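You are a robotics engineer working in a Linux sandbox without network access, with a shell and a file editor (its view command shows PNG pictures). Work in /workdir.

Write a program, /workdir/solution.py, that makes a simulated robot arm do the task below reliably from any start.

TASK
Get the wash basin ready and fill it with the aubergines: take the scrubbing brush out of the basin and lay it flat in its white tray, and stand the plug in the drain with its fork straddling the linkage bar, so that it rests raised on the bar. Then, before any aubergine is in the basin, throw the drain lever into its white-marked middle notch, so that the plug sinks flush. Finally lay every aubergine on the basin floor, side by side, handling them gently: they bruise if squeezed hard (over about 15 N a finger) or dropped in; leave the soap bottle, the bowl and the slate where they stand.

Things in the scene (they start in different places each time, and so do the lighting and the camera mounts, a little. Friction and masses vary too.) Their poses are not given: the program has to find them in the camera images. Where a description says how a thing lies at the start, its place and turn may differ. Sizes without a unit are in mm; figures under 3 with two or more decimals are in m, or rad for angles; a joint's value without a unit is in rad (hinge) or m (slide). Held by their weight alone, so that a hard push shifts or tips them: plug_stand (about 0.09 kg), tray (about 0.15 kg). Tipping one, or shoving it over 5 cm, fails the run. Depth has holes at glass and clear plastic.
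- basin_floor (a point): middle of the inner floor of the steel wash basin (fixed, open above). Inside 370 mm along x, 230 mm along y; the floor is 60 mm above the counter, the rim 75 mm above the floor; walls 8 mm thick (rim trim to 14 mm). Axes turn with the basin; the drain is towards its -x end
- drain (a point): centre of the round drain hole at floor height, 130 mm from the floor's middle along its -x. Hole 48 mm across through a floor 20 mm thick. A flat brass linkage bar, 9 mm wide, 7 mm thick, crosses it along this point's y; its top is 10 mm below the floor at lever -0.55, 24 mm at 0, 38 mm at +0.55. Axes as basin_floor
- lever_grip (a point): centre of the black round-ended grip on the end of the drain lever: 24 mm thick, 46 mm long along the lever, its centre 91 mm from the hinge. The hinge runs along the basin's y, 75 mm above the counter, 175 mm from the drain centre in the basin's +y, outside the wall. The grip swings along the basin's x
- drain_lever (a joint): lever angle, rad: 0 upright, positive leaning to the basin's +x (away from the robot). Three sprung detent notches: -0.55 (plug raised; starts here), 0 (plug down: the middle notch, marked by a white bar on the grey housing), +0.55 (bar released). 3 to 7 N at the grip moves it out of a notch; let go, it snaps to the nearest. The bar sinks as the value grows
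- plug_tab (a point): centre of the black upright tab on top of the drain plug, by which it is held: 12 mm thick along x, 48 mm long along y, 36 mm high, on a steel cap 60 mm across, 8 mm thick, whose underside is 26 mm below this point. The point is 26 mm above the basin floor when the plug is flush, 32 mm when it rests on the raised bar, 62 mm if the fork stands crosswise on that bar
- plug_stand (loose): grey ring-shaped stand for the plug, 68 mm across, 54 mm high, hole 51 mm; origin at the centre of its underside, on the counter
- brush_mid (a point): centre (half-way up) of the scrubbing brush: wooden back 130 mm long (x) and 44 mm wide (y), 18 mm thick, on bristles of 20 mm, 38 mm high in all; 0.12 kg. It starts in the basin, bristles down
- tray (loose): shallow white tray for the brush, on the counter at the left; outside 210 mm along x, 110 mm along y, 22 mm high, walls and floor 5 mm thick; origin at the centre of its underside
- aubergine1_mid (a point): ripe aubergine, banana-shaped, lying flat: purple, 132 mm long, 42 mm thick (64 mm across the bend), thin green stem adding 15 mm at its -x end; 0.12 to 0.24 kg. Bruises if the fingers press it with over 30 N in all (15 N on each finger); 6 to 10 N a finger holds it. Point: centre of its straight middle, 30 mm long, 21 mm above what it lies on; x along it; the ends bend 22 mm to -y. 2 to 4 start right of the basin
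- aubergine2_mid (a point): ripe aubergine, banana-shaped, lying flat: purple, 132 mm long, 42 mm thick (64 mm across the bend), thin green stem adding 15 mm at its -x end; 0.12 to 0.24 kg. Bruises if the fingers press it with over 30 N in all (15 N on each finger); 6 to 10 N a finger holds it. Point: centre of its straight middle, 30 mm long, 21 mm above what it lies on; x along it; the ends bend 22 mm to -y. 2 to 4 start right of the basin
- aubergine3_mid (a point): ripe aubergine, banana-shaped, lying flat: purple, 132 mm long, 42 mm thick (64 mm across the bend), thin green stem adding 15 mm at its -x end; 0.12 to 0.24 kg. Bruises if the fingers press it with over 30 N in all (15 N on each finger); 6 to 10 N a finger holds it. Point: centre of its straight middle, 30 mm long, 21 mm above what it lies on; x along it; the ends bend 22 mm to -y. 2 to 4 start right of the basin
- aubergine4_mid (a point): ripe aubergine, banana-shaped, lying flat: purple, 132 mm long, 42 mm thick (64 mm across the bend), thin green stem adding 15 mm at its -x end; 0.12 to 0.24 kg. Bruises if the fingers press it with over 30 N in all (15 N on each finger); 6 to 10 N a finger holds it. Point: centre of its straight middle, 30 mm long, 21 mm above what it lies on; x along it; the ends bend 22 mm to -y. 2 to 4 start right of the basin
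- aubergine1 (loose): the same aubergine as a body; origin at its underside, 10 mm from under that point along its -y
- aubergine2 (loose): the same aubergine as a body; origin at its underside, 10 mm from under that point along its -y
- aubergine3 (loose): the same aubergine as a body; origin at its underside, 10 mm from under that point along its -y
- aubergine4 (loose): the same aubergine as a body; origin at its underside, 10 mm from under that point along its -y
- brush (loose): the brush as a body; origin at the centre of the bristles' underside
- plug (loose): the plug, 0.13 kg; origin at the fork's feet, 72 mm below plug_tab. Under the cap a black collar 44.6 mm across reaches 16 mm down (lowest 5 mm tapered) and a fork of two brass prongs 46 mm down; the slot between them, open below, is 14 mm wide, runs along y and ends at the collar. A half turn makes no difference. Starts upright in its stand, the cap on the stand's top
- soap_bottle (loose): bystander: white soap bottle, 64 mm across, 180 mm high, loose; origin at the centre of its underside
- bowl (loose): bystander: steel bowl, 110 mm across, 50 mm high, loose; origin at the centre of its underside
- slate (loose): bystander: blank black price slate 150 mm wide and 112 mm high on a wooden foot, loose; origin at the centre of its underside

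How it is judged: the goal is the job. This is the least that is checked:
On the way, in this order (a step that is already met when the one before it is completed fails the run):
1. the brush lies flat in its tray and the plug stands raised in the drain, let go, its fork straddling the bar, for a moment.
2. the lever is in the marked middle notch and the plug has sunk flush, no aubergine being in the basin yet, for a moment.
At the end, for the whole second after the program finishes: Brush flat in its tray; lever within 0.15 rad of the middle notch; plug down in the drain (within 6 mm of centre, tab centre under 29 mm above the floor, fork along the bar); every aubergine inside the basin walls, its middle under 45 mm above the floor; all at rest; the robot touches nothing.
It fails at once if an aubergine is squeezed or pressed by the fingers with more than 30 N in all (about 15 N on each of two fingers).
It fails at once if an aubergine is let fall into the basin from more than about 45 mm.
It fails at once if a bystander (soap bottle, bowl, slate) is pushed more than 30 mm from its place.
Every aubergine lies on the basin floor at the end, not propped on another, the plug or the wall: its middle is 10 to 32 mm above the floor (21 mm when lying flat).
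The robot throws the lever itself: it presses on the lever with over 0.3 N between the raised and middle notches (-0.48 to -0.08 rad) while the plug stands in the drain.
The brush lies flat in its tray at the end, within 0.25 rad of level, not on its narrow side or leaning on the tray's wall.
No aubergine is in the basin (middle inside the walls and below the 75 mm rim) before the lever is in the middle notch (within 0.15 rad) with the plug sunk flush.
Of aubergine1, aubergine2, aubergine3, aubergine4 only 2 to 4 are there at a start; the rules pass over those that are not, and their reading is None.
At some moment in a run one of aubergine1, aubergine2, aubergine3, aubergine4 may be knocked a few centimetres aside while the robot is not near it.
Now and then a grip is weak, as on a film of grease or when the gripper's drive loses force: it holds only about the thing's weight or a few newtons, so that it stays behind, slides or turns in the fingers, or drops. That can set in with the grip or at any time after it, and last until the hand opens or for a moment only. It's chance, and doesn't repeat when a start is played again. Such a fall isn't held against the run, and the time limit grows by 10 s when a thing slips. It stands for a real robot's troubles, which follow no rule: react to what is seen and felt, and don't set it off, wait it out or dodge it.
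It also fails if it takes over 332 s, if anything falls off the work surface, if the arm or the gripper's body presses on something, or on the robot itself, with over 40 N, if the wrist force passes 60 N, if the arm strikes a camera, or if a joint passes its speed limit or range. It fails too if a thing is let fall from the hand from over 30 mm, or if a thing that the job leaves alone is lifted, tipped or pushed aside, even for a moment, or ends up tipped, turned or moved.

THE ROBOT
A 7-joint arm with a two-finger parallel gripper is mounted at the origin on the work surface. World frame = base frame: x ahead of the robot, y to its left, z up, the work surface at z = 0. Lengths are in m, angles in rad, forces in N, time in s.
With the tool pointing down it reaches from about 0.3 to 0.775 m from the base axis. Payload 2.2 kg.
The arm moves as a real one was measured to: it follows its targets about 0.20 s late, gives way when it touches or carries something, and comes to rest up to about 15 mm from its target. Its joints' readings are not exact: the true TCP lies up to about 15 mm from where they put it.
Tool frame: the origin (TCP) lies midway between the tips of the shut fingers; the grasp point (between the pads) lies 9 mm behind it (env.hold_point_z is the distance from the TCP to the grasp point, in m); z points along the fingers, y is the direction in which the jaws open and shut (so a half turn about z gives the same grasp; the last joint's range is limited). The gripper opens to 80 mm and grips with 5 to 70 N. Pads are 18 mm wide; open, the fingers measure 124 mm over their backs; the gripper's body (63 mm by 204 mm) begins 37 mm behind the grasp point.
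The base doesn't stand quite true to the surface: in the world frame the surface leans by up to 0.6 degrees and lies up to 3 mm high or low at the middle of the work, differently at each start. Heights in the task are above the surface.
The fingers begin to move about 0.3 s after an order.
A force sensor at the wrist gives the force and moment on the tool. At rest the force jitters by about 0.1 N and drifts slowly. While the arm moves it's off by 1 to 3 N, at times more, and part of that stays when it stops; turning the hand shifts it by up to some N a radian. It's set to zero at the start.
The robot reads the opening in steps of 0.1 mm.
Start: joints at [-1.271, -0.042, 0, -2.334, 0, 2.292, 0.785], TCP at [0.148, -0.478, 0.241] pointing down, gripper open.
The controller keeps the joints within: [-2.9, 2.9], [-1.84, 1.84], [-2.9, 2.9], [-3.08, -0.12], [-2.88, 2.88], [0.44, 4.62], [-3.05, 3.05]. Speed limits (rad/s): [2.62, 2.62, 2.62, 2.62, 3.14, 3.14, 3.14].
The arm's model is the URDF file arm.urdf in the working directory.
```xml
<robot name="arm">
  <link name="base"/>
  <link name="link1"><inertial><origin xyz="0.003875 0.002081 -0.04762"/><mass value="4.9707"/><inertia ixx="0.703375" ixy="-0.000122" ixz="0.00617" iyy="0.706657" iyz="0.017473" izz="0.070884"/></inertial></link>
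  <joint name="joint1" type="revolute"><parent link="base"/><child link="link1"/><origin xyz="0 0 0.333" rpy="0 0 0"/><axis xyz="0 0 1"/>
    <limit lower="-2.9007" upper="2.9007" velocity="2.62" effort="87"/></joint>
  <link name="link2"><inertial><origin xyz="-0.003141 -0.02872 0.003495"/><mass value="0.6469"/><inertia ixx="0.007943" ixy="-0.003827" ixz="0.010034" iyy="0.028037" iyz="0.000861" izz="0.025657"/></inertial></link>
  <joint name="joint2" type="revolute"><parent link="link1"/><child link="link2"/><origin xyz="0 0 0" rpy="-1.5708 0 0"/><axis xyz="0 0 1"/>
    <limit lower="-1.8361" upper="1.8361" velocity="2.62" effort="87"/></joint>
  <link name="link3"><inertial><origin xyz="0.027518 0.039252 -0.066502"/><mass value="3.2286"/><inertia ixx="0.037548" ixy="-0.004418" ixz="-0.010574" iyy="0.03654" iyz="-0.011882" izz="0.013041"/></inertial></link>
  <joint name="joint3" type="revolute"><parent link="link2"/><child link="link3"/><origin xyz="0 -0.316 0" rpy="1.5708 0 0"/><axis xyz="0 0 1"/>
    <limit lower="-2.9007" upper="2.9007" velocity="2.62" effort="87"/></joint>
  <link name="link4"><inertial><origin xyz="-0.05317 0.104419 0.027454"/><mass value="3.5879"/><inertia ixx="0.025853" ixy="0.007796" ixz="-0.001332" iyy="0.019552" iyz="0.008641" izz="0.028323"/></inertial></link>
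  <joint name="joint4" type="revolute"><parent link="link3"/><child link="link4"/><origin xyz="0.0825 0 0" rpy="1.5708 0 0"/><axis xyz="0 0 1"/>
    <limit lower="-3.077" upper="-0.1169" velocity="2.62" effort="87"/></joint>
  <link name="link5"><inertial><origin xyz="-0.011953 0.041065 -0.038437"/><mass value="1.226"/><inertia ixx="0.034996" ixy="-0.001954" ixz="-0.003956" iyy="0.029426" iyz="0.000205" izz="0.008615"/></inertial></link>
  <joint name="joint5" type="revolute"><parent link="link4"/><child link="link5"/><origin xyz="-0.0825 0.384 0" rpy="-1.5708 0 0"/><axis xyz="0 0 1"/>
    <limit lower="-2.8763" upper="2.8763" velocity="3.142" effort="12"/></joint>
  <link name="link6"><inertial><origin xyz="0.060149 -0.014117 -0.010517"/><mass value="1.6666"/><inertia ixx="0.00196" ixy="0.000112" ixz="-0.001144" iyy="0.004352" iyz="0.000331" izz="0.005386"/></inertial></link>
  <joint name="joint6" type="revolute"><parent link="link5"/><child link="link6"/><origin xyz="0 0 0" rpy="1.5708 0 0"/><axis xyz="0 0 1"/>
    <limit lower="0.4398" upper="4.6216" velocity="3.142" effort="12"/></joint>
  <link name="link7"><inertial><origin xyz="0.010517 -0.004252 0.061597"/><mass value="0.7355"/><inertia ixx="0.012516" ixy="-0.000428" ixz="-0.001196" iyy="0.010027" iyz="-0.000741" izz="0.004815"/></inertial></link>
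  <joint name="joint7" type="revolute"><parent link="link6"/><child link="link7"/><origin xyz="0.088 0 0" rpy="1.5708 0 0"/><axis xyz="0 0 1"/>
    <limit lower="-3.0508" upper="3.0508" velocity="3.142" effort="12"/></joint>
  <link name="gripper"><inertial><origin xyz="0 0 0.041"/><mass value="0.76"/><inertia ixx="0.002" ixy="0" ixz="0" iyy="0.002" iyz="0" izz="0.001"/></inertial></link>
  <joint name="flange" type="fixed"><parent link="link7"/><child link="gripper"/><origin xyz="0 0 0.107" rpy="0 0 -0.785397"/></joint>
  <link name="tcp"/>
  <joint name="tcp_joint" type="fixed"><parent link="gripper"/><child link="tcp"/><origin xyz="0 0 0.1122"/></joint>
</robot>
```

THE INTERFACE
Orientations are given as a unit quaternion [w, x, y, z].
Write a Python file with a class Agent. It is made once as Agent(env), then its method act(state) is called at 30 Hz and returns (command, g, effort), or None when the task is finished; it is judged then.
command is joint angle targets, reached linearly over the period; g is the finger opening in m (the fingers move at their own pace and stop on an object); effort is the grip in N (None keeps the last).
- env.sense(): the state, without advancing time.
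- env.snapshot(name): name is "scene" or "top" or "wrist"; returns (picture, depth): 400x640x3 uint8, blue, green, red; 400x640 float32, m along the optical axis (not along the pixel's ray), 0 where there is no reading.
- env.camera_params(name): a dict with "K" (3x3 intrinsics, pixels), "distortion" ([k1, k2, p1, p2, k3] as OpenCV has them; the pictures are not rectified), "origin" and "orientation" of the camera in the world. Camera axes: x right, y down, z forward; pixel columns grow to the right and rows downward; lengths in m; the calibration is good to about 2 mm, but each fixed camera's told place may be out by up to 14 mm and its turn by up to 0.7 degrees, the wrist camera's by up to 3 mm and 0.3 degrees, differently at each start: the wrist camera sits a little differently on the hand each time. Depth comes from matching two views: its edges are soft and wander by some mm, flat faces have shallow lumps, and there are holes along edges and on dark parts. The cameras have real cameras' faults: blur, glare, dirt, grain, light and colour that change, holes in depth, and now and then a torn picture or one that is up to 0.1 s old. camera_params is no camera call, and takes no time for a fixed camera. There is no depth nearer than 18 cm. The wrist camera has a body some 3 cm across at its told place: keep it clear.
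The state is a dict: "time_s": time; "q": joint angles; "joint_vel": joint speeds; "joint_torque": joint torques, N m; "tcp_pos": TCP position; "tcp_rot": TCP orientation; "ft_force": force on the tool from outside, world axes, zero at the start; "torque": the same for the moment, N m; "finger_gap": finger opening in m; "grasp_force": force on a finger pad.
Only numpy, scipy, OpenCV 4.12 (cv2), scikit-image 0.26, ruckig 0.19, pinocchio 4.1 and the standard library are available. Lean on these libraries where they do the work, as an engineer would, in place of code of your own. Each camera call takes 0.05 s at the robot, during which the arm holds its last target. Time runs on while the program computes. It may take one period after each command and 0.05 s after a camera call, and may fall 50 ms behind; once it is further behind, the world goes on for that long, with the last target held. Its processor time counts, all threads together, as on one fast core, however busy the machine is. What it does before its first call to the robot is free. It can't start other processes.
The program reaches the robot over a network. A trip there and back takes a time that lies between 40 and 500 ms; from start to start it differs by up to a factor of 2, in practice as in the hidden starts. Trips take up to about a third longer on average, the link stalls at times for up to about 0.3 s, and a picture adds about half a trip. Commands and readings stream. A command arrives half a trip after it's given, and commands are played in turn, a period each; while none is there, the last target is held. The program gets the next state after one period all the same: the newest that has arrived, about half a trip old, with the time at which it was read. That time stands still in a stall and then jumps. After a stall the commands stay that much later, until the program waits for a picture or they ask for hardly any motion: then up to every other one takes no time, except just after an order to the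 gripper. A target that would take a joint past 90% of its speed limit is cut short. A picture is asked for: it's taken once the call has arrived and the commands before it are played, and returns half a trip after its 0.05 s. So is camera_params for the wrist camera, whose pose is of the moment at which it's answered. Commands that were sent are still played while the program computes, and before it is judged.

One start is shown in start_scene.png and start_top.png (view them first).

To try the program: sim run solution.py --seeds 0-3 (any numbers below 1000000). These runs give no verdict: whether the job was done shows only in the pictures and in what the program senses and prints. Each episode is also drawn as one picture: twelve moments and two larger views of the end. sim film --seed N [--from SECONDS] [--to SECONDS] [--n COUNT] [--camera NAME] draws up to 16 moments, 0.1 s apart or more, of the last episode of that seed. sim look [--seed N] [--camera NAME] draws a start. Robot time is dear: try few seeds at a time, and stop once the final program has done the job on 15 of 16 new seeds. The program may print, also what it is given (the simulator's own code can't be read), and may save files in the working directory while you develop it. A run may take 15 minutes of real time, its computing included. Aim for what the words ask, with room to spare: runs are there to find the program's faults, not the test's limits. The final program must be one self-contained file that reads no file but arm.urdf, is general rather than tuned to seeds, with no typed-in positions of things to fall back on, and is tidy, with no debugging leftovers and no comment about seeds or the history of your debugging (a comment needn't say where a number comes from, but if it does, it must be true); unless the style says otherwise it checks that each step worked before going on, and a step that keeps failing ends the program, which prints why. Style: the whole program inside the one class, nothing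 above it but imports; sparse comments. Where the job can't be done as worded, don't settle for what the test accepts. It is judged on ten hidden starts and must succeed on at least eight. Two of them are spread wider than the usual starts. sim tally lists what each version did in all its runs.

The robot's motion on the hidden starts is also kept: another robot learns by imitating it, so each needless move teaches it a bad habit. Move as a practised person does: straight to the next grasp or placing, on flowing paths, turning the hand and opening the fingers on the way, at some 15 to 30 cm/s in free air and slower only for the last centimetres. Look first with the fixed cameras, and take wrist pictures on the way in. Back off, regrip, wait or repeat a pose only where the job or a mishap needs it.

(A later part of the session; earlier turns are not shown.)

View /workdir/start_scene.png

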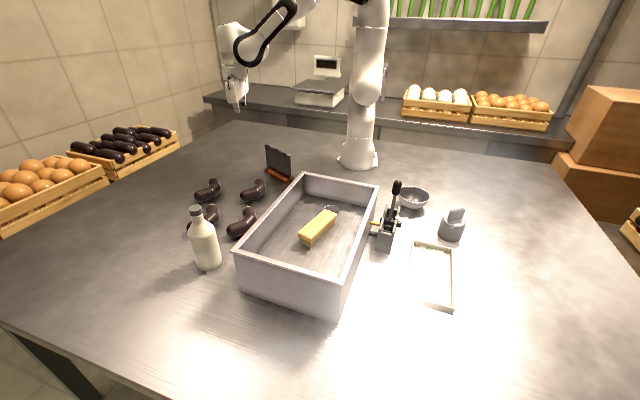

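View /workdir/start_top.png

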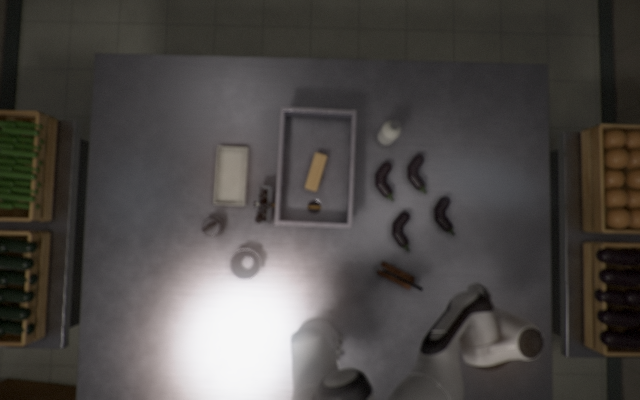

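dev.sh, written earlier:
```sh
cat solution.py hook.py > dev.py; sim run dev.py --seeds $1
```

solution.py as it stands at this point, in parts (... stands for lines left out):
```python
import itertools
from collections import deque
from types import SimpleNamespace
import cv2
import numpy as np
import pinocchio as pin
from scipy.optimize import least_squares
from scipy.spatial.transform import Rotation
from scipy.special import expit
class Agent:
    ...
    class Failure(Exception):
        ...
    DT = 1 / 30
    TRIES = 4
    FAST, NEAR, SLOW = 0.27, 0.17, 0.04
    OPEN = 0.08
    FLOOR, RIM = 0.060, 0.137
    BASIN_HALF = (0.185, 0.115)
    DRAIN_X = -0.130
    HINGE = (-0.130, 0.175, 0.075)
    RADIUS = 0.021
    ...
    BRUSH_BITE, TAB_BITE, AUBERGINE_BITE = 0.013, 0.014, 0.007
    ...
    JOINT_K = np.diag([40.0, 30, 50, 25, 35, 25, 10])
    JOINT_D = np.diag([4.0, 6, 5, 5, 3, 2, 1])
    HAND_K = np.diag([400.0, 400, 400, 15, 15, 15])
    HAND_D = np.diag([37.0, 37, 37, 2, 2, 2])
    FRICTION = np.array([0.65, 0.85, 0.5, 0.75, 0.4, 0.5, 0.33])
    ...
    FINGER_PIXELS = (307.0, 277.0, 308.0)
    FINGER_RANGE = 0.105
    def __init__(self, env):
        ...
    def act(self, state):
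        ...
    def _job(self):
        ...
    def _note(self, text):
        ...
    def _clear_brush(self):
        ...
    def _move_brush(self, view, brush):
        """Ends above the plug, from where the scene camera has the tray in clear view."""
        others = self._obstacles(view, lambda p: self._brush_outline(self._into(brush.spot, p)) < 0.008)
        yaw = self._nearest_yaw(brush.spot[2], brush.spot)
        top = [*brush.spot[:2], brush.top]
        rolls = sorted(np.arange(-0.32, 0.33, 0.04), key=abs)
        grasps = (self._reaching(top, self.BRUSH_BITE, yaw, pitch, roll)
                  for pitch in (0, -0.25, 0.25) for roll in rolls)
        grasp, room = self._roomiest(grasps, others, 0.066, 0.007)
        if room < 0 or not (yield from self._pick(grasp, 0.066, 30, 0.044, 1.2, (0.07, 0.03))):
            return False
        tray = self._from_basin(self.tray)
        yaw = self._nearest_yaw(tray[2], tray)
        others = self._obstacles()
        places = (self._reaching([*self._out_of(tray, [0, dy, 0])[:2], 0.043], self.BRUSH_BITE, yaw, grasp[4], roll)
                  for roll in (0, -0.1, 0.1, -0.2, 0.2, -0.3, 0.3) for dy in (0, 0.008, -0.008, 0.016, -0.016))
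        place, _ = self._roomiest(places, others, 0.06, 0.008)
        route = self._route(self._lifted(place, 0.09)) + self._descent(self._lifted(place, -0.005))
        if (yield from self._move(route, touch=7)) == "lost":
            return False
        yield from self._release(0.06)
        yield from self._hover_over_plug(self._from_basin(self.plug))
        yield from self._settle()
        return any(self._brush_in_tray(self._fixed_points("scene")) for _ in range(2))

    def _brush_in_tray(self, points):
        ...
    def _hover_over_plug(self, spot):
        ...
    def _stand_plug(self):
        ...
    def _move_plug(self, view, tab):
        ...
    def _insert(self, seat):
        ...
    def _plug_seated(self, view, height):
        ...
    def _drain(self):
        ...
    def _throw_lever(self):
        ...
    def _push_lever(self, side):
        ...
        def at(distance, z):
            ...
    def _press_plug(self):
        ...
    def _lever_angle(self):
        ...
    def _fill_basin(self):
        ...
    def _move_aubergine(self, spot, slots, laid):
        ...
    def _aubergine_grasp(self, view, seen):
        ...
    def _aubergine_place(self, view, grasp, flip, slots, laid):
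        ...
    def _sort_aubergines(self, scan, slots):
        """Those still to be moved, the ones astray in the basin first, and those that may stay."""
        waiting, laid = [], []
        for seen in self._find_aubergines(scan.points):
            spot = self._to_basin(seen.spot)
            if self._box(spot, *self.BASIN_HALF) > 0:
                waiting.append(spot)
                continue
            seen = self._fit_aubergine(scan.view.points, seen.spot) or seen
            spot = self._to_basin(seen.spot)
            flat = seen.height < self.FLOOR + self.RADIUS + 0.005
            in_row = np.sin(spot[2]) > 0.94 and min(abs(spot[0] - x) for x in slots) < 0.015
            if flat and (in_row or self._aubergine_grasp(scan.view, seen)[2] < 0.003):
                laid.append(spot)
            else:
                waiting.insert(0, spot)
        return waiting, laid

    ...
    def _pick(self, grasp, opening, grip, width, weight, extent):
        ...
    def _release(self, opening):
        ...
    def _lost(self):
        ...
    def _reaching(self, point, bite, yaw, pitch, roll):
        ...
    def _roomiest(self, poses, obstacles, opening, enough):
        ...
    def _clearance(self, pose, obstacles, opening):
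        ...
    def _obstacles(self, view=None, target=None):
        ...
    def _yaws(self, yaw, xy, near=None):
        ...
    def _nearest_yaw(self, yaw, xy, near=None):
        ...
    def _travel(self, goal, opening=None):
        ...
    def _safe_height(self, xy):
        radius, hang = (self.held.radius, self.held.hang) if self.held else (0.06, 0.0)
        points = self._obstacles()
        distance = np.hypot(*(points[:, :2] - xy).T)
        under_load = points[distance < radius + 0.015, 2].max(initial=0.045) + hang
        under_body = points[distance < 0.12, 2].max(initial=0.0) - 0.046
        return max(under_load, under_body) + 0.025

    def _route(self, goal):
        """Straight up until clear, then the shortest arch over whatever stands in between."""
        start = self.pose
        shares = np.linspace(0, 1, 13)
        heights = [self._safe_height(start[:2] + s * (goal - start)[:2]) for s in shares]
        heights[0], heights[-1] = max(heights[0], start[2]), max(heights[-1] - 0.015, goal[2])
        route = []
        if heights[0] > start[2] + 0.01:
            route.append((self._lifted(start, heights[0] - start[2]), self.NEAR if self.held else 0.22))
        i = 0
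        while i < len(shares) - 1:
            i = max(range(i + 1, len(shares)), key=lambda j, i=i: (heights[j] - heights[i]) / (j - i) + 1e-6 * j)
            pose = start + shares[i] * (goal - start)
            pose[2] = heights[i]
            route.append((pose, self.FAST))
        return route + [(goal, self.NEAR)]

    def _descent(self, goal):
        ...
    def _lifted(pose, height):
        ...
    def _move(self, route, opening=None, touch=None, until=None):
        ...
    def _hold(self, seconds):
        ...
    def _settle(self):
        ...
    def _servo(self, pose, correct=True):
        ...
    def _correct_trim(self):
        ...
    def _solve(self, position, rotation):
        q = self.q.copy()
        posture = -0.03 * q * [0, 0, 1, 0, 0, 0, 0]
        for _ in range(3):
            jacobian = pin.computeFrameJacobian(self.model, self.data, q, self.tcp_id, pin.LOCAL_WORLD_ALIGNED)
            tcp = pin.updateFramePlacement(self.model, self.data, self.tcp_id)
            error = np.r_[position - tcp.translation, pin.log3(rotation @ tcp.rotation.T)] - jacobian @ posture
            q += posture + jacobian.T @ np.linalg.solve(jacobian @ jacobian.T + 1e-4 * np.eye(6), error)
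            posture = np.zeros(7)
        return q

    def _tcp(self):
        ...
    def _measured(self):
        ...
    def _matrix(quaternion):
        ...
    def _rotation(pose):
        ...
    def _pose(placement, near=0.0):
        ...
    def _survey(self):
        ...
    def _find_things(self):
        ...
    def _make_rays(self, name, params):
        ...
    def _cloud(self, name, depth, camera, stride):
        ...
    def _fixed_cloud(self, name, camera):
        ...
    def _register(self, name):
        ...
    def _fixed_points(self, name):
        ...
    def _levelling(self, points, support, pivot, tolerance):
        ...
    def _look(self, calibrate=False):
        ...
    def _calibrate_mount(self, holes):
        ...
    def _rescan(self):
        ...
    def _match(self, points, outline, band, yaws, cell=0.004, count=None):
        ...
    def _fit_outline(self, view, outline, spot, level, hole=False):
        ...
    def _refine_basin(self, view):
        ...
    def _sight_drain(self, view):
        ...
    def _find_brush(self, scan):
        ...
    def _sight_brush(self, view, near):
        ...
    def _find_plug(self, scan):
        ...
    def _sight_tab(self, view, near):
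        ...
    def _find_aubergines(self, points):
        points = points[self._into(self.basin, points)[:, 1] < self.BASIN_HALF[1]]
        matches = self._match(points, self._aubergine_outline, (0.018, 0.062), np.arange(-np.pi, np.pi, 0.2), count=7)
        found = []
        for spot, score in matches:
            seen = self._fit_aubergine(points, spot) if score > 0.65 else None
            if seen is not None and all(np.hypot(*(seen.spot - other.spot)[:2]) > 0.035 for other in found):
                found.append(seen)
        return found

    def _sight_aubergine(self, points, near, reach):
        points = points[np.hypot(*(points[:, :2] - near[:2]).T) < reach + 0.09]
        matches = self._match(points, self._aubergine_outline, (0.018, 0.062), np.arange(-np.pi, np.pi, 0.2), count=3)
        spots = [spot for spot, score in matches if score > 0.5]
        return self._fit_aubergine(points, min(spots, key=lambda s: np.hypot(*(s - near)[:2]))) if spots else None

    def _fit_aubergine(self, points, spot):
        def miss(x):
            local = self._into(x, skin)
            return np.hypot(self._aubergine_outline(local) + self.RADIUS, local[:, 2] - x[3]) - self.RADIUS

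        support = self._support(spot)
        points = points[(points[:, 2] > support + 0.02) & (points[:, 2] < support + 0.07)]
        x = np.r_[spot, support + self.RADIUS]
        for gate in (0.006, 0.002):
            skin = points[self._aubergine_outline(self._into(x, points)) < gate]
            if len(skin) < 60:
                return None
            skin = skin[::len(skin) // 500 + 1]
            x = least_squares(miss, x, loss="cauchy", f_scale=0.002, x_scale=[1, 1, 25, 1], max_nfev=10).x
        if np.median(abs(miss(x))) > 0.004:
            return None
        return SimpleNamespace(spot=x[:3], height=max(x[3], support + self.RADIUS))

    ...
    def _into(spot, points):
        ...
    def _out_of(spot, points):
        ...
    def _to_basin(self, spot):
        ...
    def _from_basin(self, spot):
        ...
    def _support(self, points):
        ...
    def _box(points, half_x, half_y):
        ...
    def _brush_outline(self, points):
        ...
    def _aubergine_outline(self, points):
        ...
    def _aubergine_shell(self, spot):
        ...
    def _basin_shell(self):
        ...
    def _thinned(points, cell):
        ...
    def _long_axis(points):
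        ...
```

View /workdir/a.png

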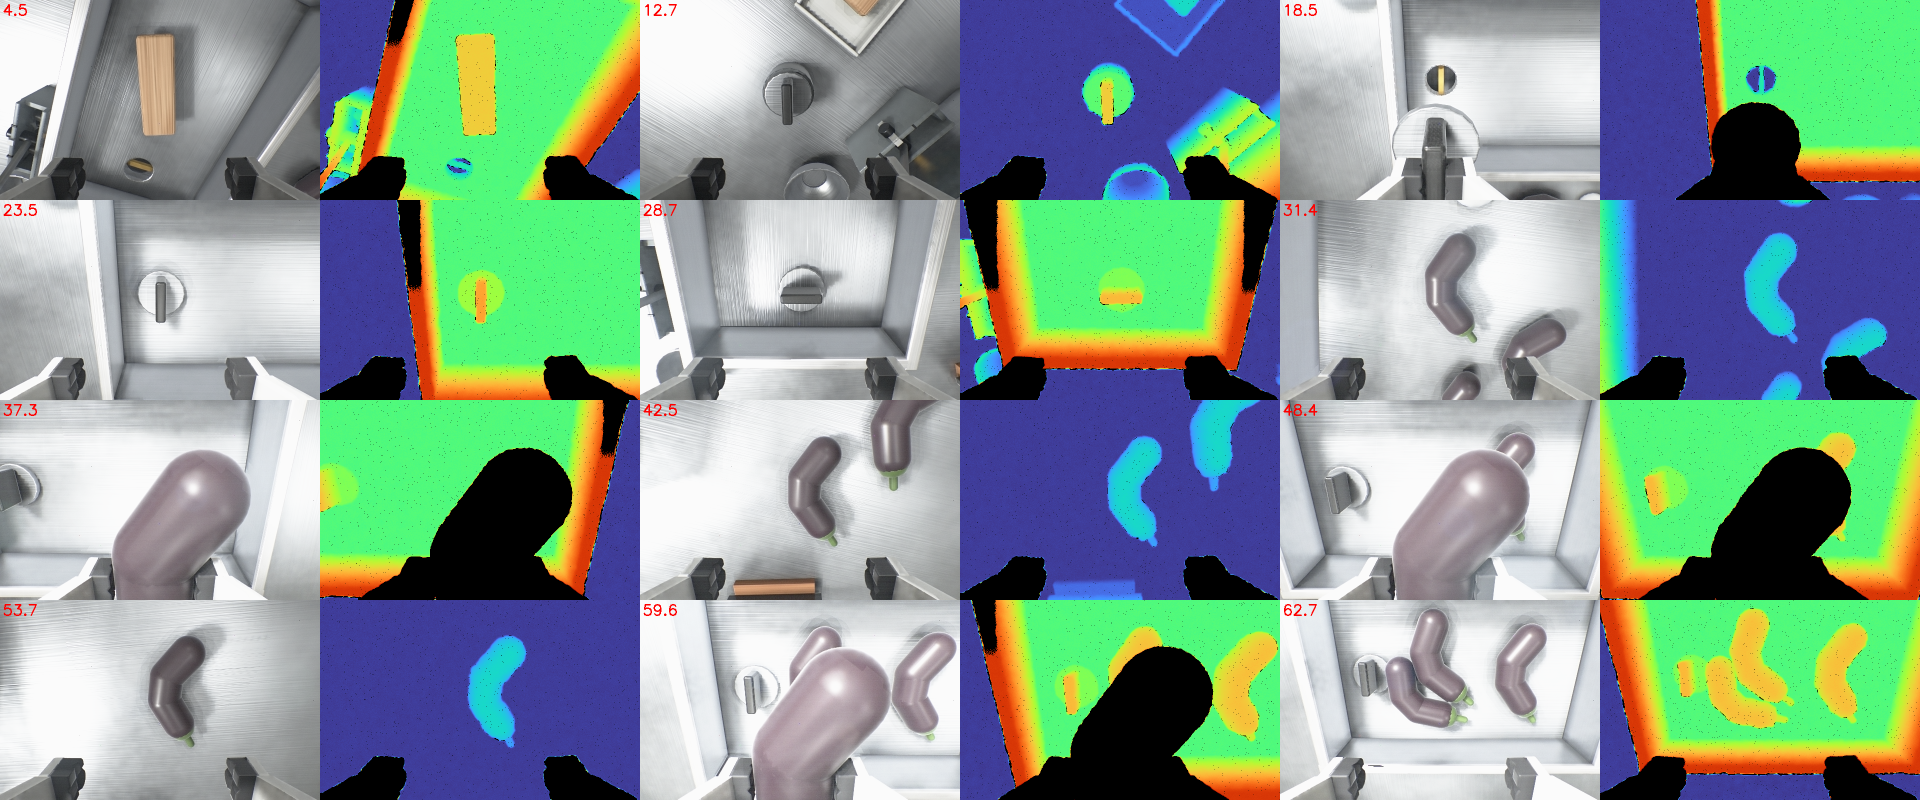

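```bash
cd /workdir; cat > ed.py <<'E'
def rep(a,b,n=1):
    s=open('solution.py').read();assert s.count(a)==n,(s.count(a),a);open('solution.py','w').write(s.replace(a,b))
E
cat > e1.py <<'E'
from ed import rep
rep('''        heights[0], heights[-1] = max(heights[0], start[2]), max(heights[-1] - 0.015, goal[2])
''','''        heights[0] = max(heights[0], start[2], self._support(start[:3]) + 0.11)
        heights[-1] = max(heights[-1] - 0.015, goal[2])
''')
rep("max(initial=0.045) + hang","max(initial=self._support([*xy, 0]) + 0.045) + hang")
rep("        posture = -0.03 * q * [0, 0, 1, 0, 0, 0, 0]\n","        posture = -0.05 * min(abs(self.speed).max(), 0.6) * q * [0, 0, 1, 0, 0, 0, 0]\n")
rep("self._descent(self._lifted(place, -0.005))\n        if (yield from self._move(route, touch=7))","self._descent(self._lifted(place, -0.005))\n        if (yield from self._move(route, touch=6))")
rep('''        points = points[self._into(self.basin, points)[:, 1] < self.BASIN_HALF[1]]
''','''        points = points[(self._into(self.basin, points)[:, 1] < self.BASIN_HALF[1])
                        & (self._box(self._into(self._drain(), points), 0.012, 0.028) > 0)]
''')
rep('''            seen = self._fit_aubergine(points, spot) if score > 0.65 else None
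            if seen is not None and all(np.hypot(*(seen.spot - other.spot)[:2]) > 0.035 for other in found):
                found.append(seen)
''','''            seen = self._fit_aubergine(points, spot) if score > 0.62 else None
            if seen is not None and not any(self._overlap(seen, other) for other in found):
                found.append(seen)
''')
rep('''    def _sight_aubergine(''','''    def _overlap(self, one, other):
        spine = self._out_of(one.spot, [[0, 0, 0], [0.04, -0.018, 0], [-0.04, -0.018, 0]])
        apart = self._aubergine_outline(self._into(other.spot, spine)).min() + self.RADIUS
        return np.hypot(apart, 2 * (one.height - other.height)) < 0.024

    def _sight_aubergine(''')
rep('''            return np.hypot(self._aubergine_outline(local) + self.RADIUS, local[:, 2] - x[3]) - self.RADIUS
''','''            above = local[:, 2] - x[3] - local[:, :2] @ x[4:]
            return np.r_[np.hypot(self._aubergine_outline(local) + self.RADIUS, above) - self.RADIUS, 0.005 * x[4:]]
''')
rep("x = np.r_[spot, support + self.RADIUS]","x = np.r_[spot, support + self.RADIUS, 0, 0]")
rep("x_scale=[1, 1, 25, 1], max_nfev=10","x_scale=[1, 1, 25, 1, 25, 50], max_nfev=10")
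rep("(points[:, 2] < support + 0.07)]","(points[:, 2] < support + 0.085)]")
rep("height=max(x[3], support + self.RADIUS))","height=max(x[3], support + self.RADIUS), slope=abs(x[4]))")
rep("flat = seen.height < self.FLOOR + self.RADIUS + 0.005","flat = seen.height < self.FLOOR + self.RADIUS + 0.005 and seen.slope < 0.12")
E
python3 e1.py; sh dev.sh 1-3
```

```text
seed 1: ran (13.39 s, 0.35 s of it while the program computed)
  peaks (forces smoothed over 0.04 s; joint_speed as a share of its limit): {'wrist_N': 1.17, 'joint_speed': 0.26}
  printed:
      4.2 s: mount [0.2148 2.1616 1.1201]
      4.2 s: the brush is not in its tray yet
      6.4 s: the brush is not in its tray yet
      8.6 s: the brush is not in its tray yet
     10.8 s: the brush is not in its tray yet
    Stopped: could not lay the brush in its tray
    d/run222304710.pkl
seed 2: ran (12.1 s, 0.38 s of it while the program computed)
  peaks (forces smoothed over 0.04 s; joint_speed as a share of its limit): {'wrist_N': 1.15, 'joint_speed': 0.24}
  printed:
      3.9 s: mount [1.5614 0.0277 0.1501]
      3.9 s: the brush is not in its tray yet
      5.8 s: the brush is not in its tray yet
      7.7 s: the brush is not in its tray yet
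      9.5 s: the brush is not in its tray yet
    Stopped: could not lay the brush in its tray
    d/run222303660.pkl
seed 3: ran (54.87 s, 0.31 s of it while the program computed)
  peaks (forces smoothed over 0.04 s; joint_speed as a share of its limit): {'wrist_N': 19.97, 'joint_speed': 0.57}
  printed:
      4.0 s: mount [-0.7386 -0.1511  1.1701]
      4.0 s: room 7.5 [ 0.6497  0.0092  0.0851  0.2866  0.     -0.16  ]
      6.4 s: pick True err [-0.2  0.1  0.8  0.3 -0.1  0.3] gap 44.7 F 29.5
      6.4 s: room 44.0 [0.6153 0.3376 0.03   0.1745 0.     0.    ]
      9.4 s: move touched
      9.4 s: release err [ 0.6 -0.6  8.9 -3.7  1.7  3.3] gap 44.6 dF [0.4 0.5 0.3]
     12.6 s: tab (array([-0.1735,  0.3259,  1.7174]), np.float64(0.0978))
     12.6 s: room 34.1 [0.4508 0.3416 0.0838 1.7419 0.     0.    ]
     14.9 s: pick True err [-0.1  0.2  1.5 -0.6 -1.  -0.2] gap 11.6 F 45.0
     17.9 s: drain [-0.1301  0.0014  0.    ]
     20.8 s: release err [ 0.  -0.1  2.2 -1.4  1.5 -2. ] gap 11.6 dF [-0.1 -0.1  0.4]
     22.7 s: tab (array([-0.1296,  0.0004,  1.5732]), np.float64(0.1096))
     25.0 s: move touched
     26.8 s: lever -0.55
     26.8 s: the plug is not flush yet; the lever is at -0.55 rad
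     31.4 s: lever -0.01
     31.4 s: tab (array([-0.1282,  0.0021,  1.5748]), np.float64(0.1035))
     33.6 s: room 39.5 [ 0.4666 -0.3137  0.014  -0.232   0.      0.    ]
     36.0 s: pick True err [ 0.3 -0.4  0.9  0.2 -0.4 -0.2] gap 42.3 F 8.4
     39.0 s: place [0.07   0.008  1.5708] [0. 0.]
     40.7 s: release err [ 0.7 -0.1  4.   1.1 -1.4 -2.7] gap 41.9 dF [-0.4 -0.1  1.5]
     44.0 s: room 37.3 [ 0.5972 -0.2953  0.0141  0.1273  0.      0.    ]
     46.6 s: pick True err [ 0.   0.1  1.7  1.1  0.6 -1.7] gap 42.0 F 8.5
     49.2 s: place [0.     0.008  1.5708] [0. 0.]
     50.9 s: release err [ 0.5 -0.   3.8  0.5 -0.9 -2.6] gap 41.8 dF [-0.5  0.2  1. ]
     53.0 s: sort ([], [array([0.0021, 0.0051, 1.5891]), array([0.0724, 0.0053, 1.589 ])])
    Done.
    d/run222332125.pkl
seed 1 drawn, picture: /workdir/pics/film_17_1.png
seed 2 drawn, picture: /workdir/pics/film_17_2.png
seed 3 drawn, picture: /workdir/pics/film_17_3.png
3 run
```

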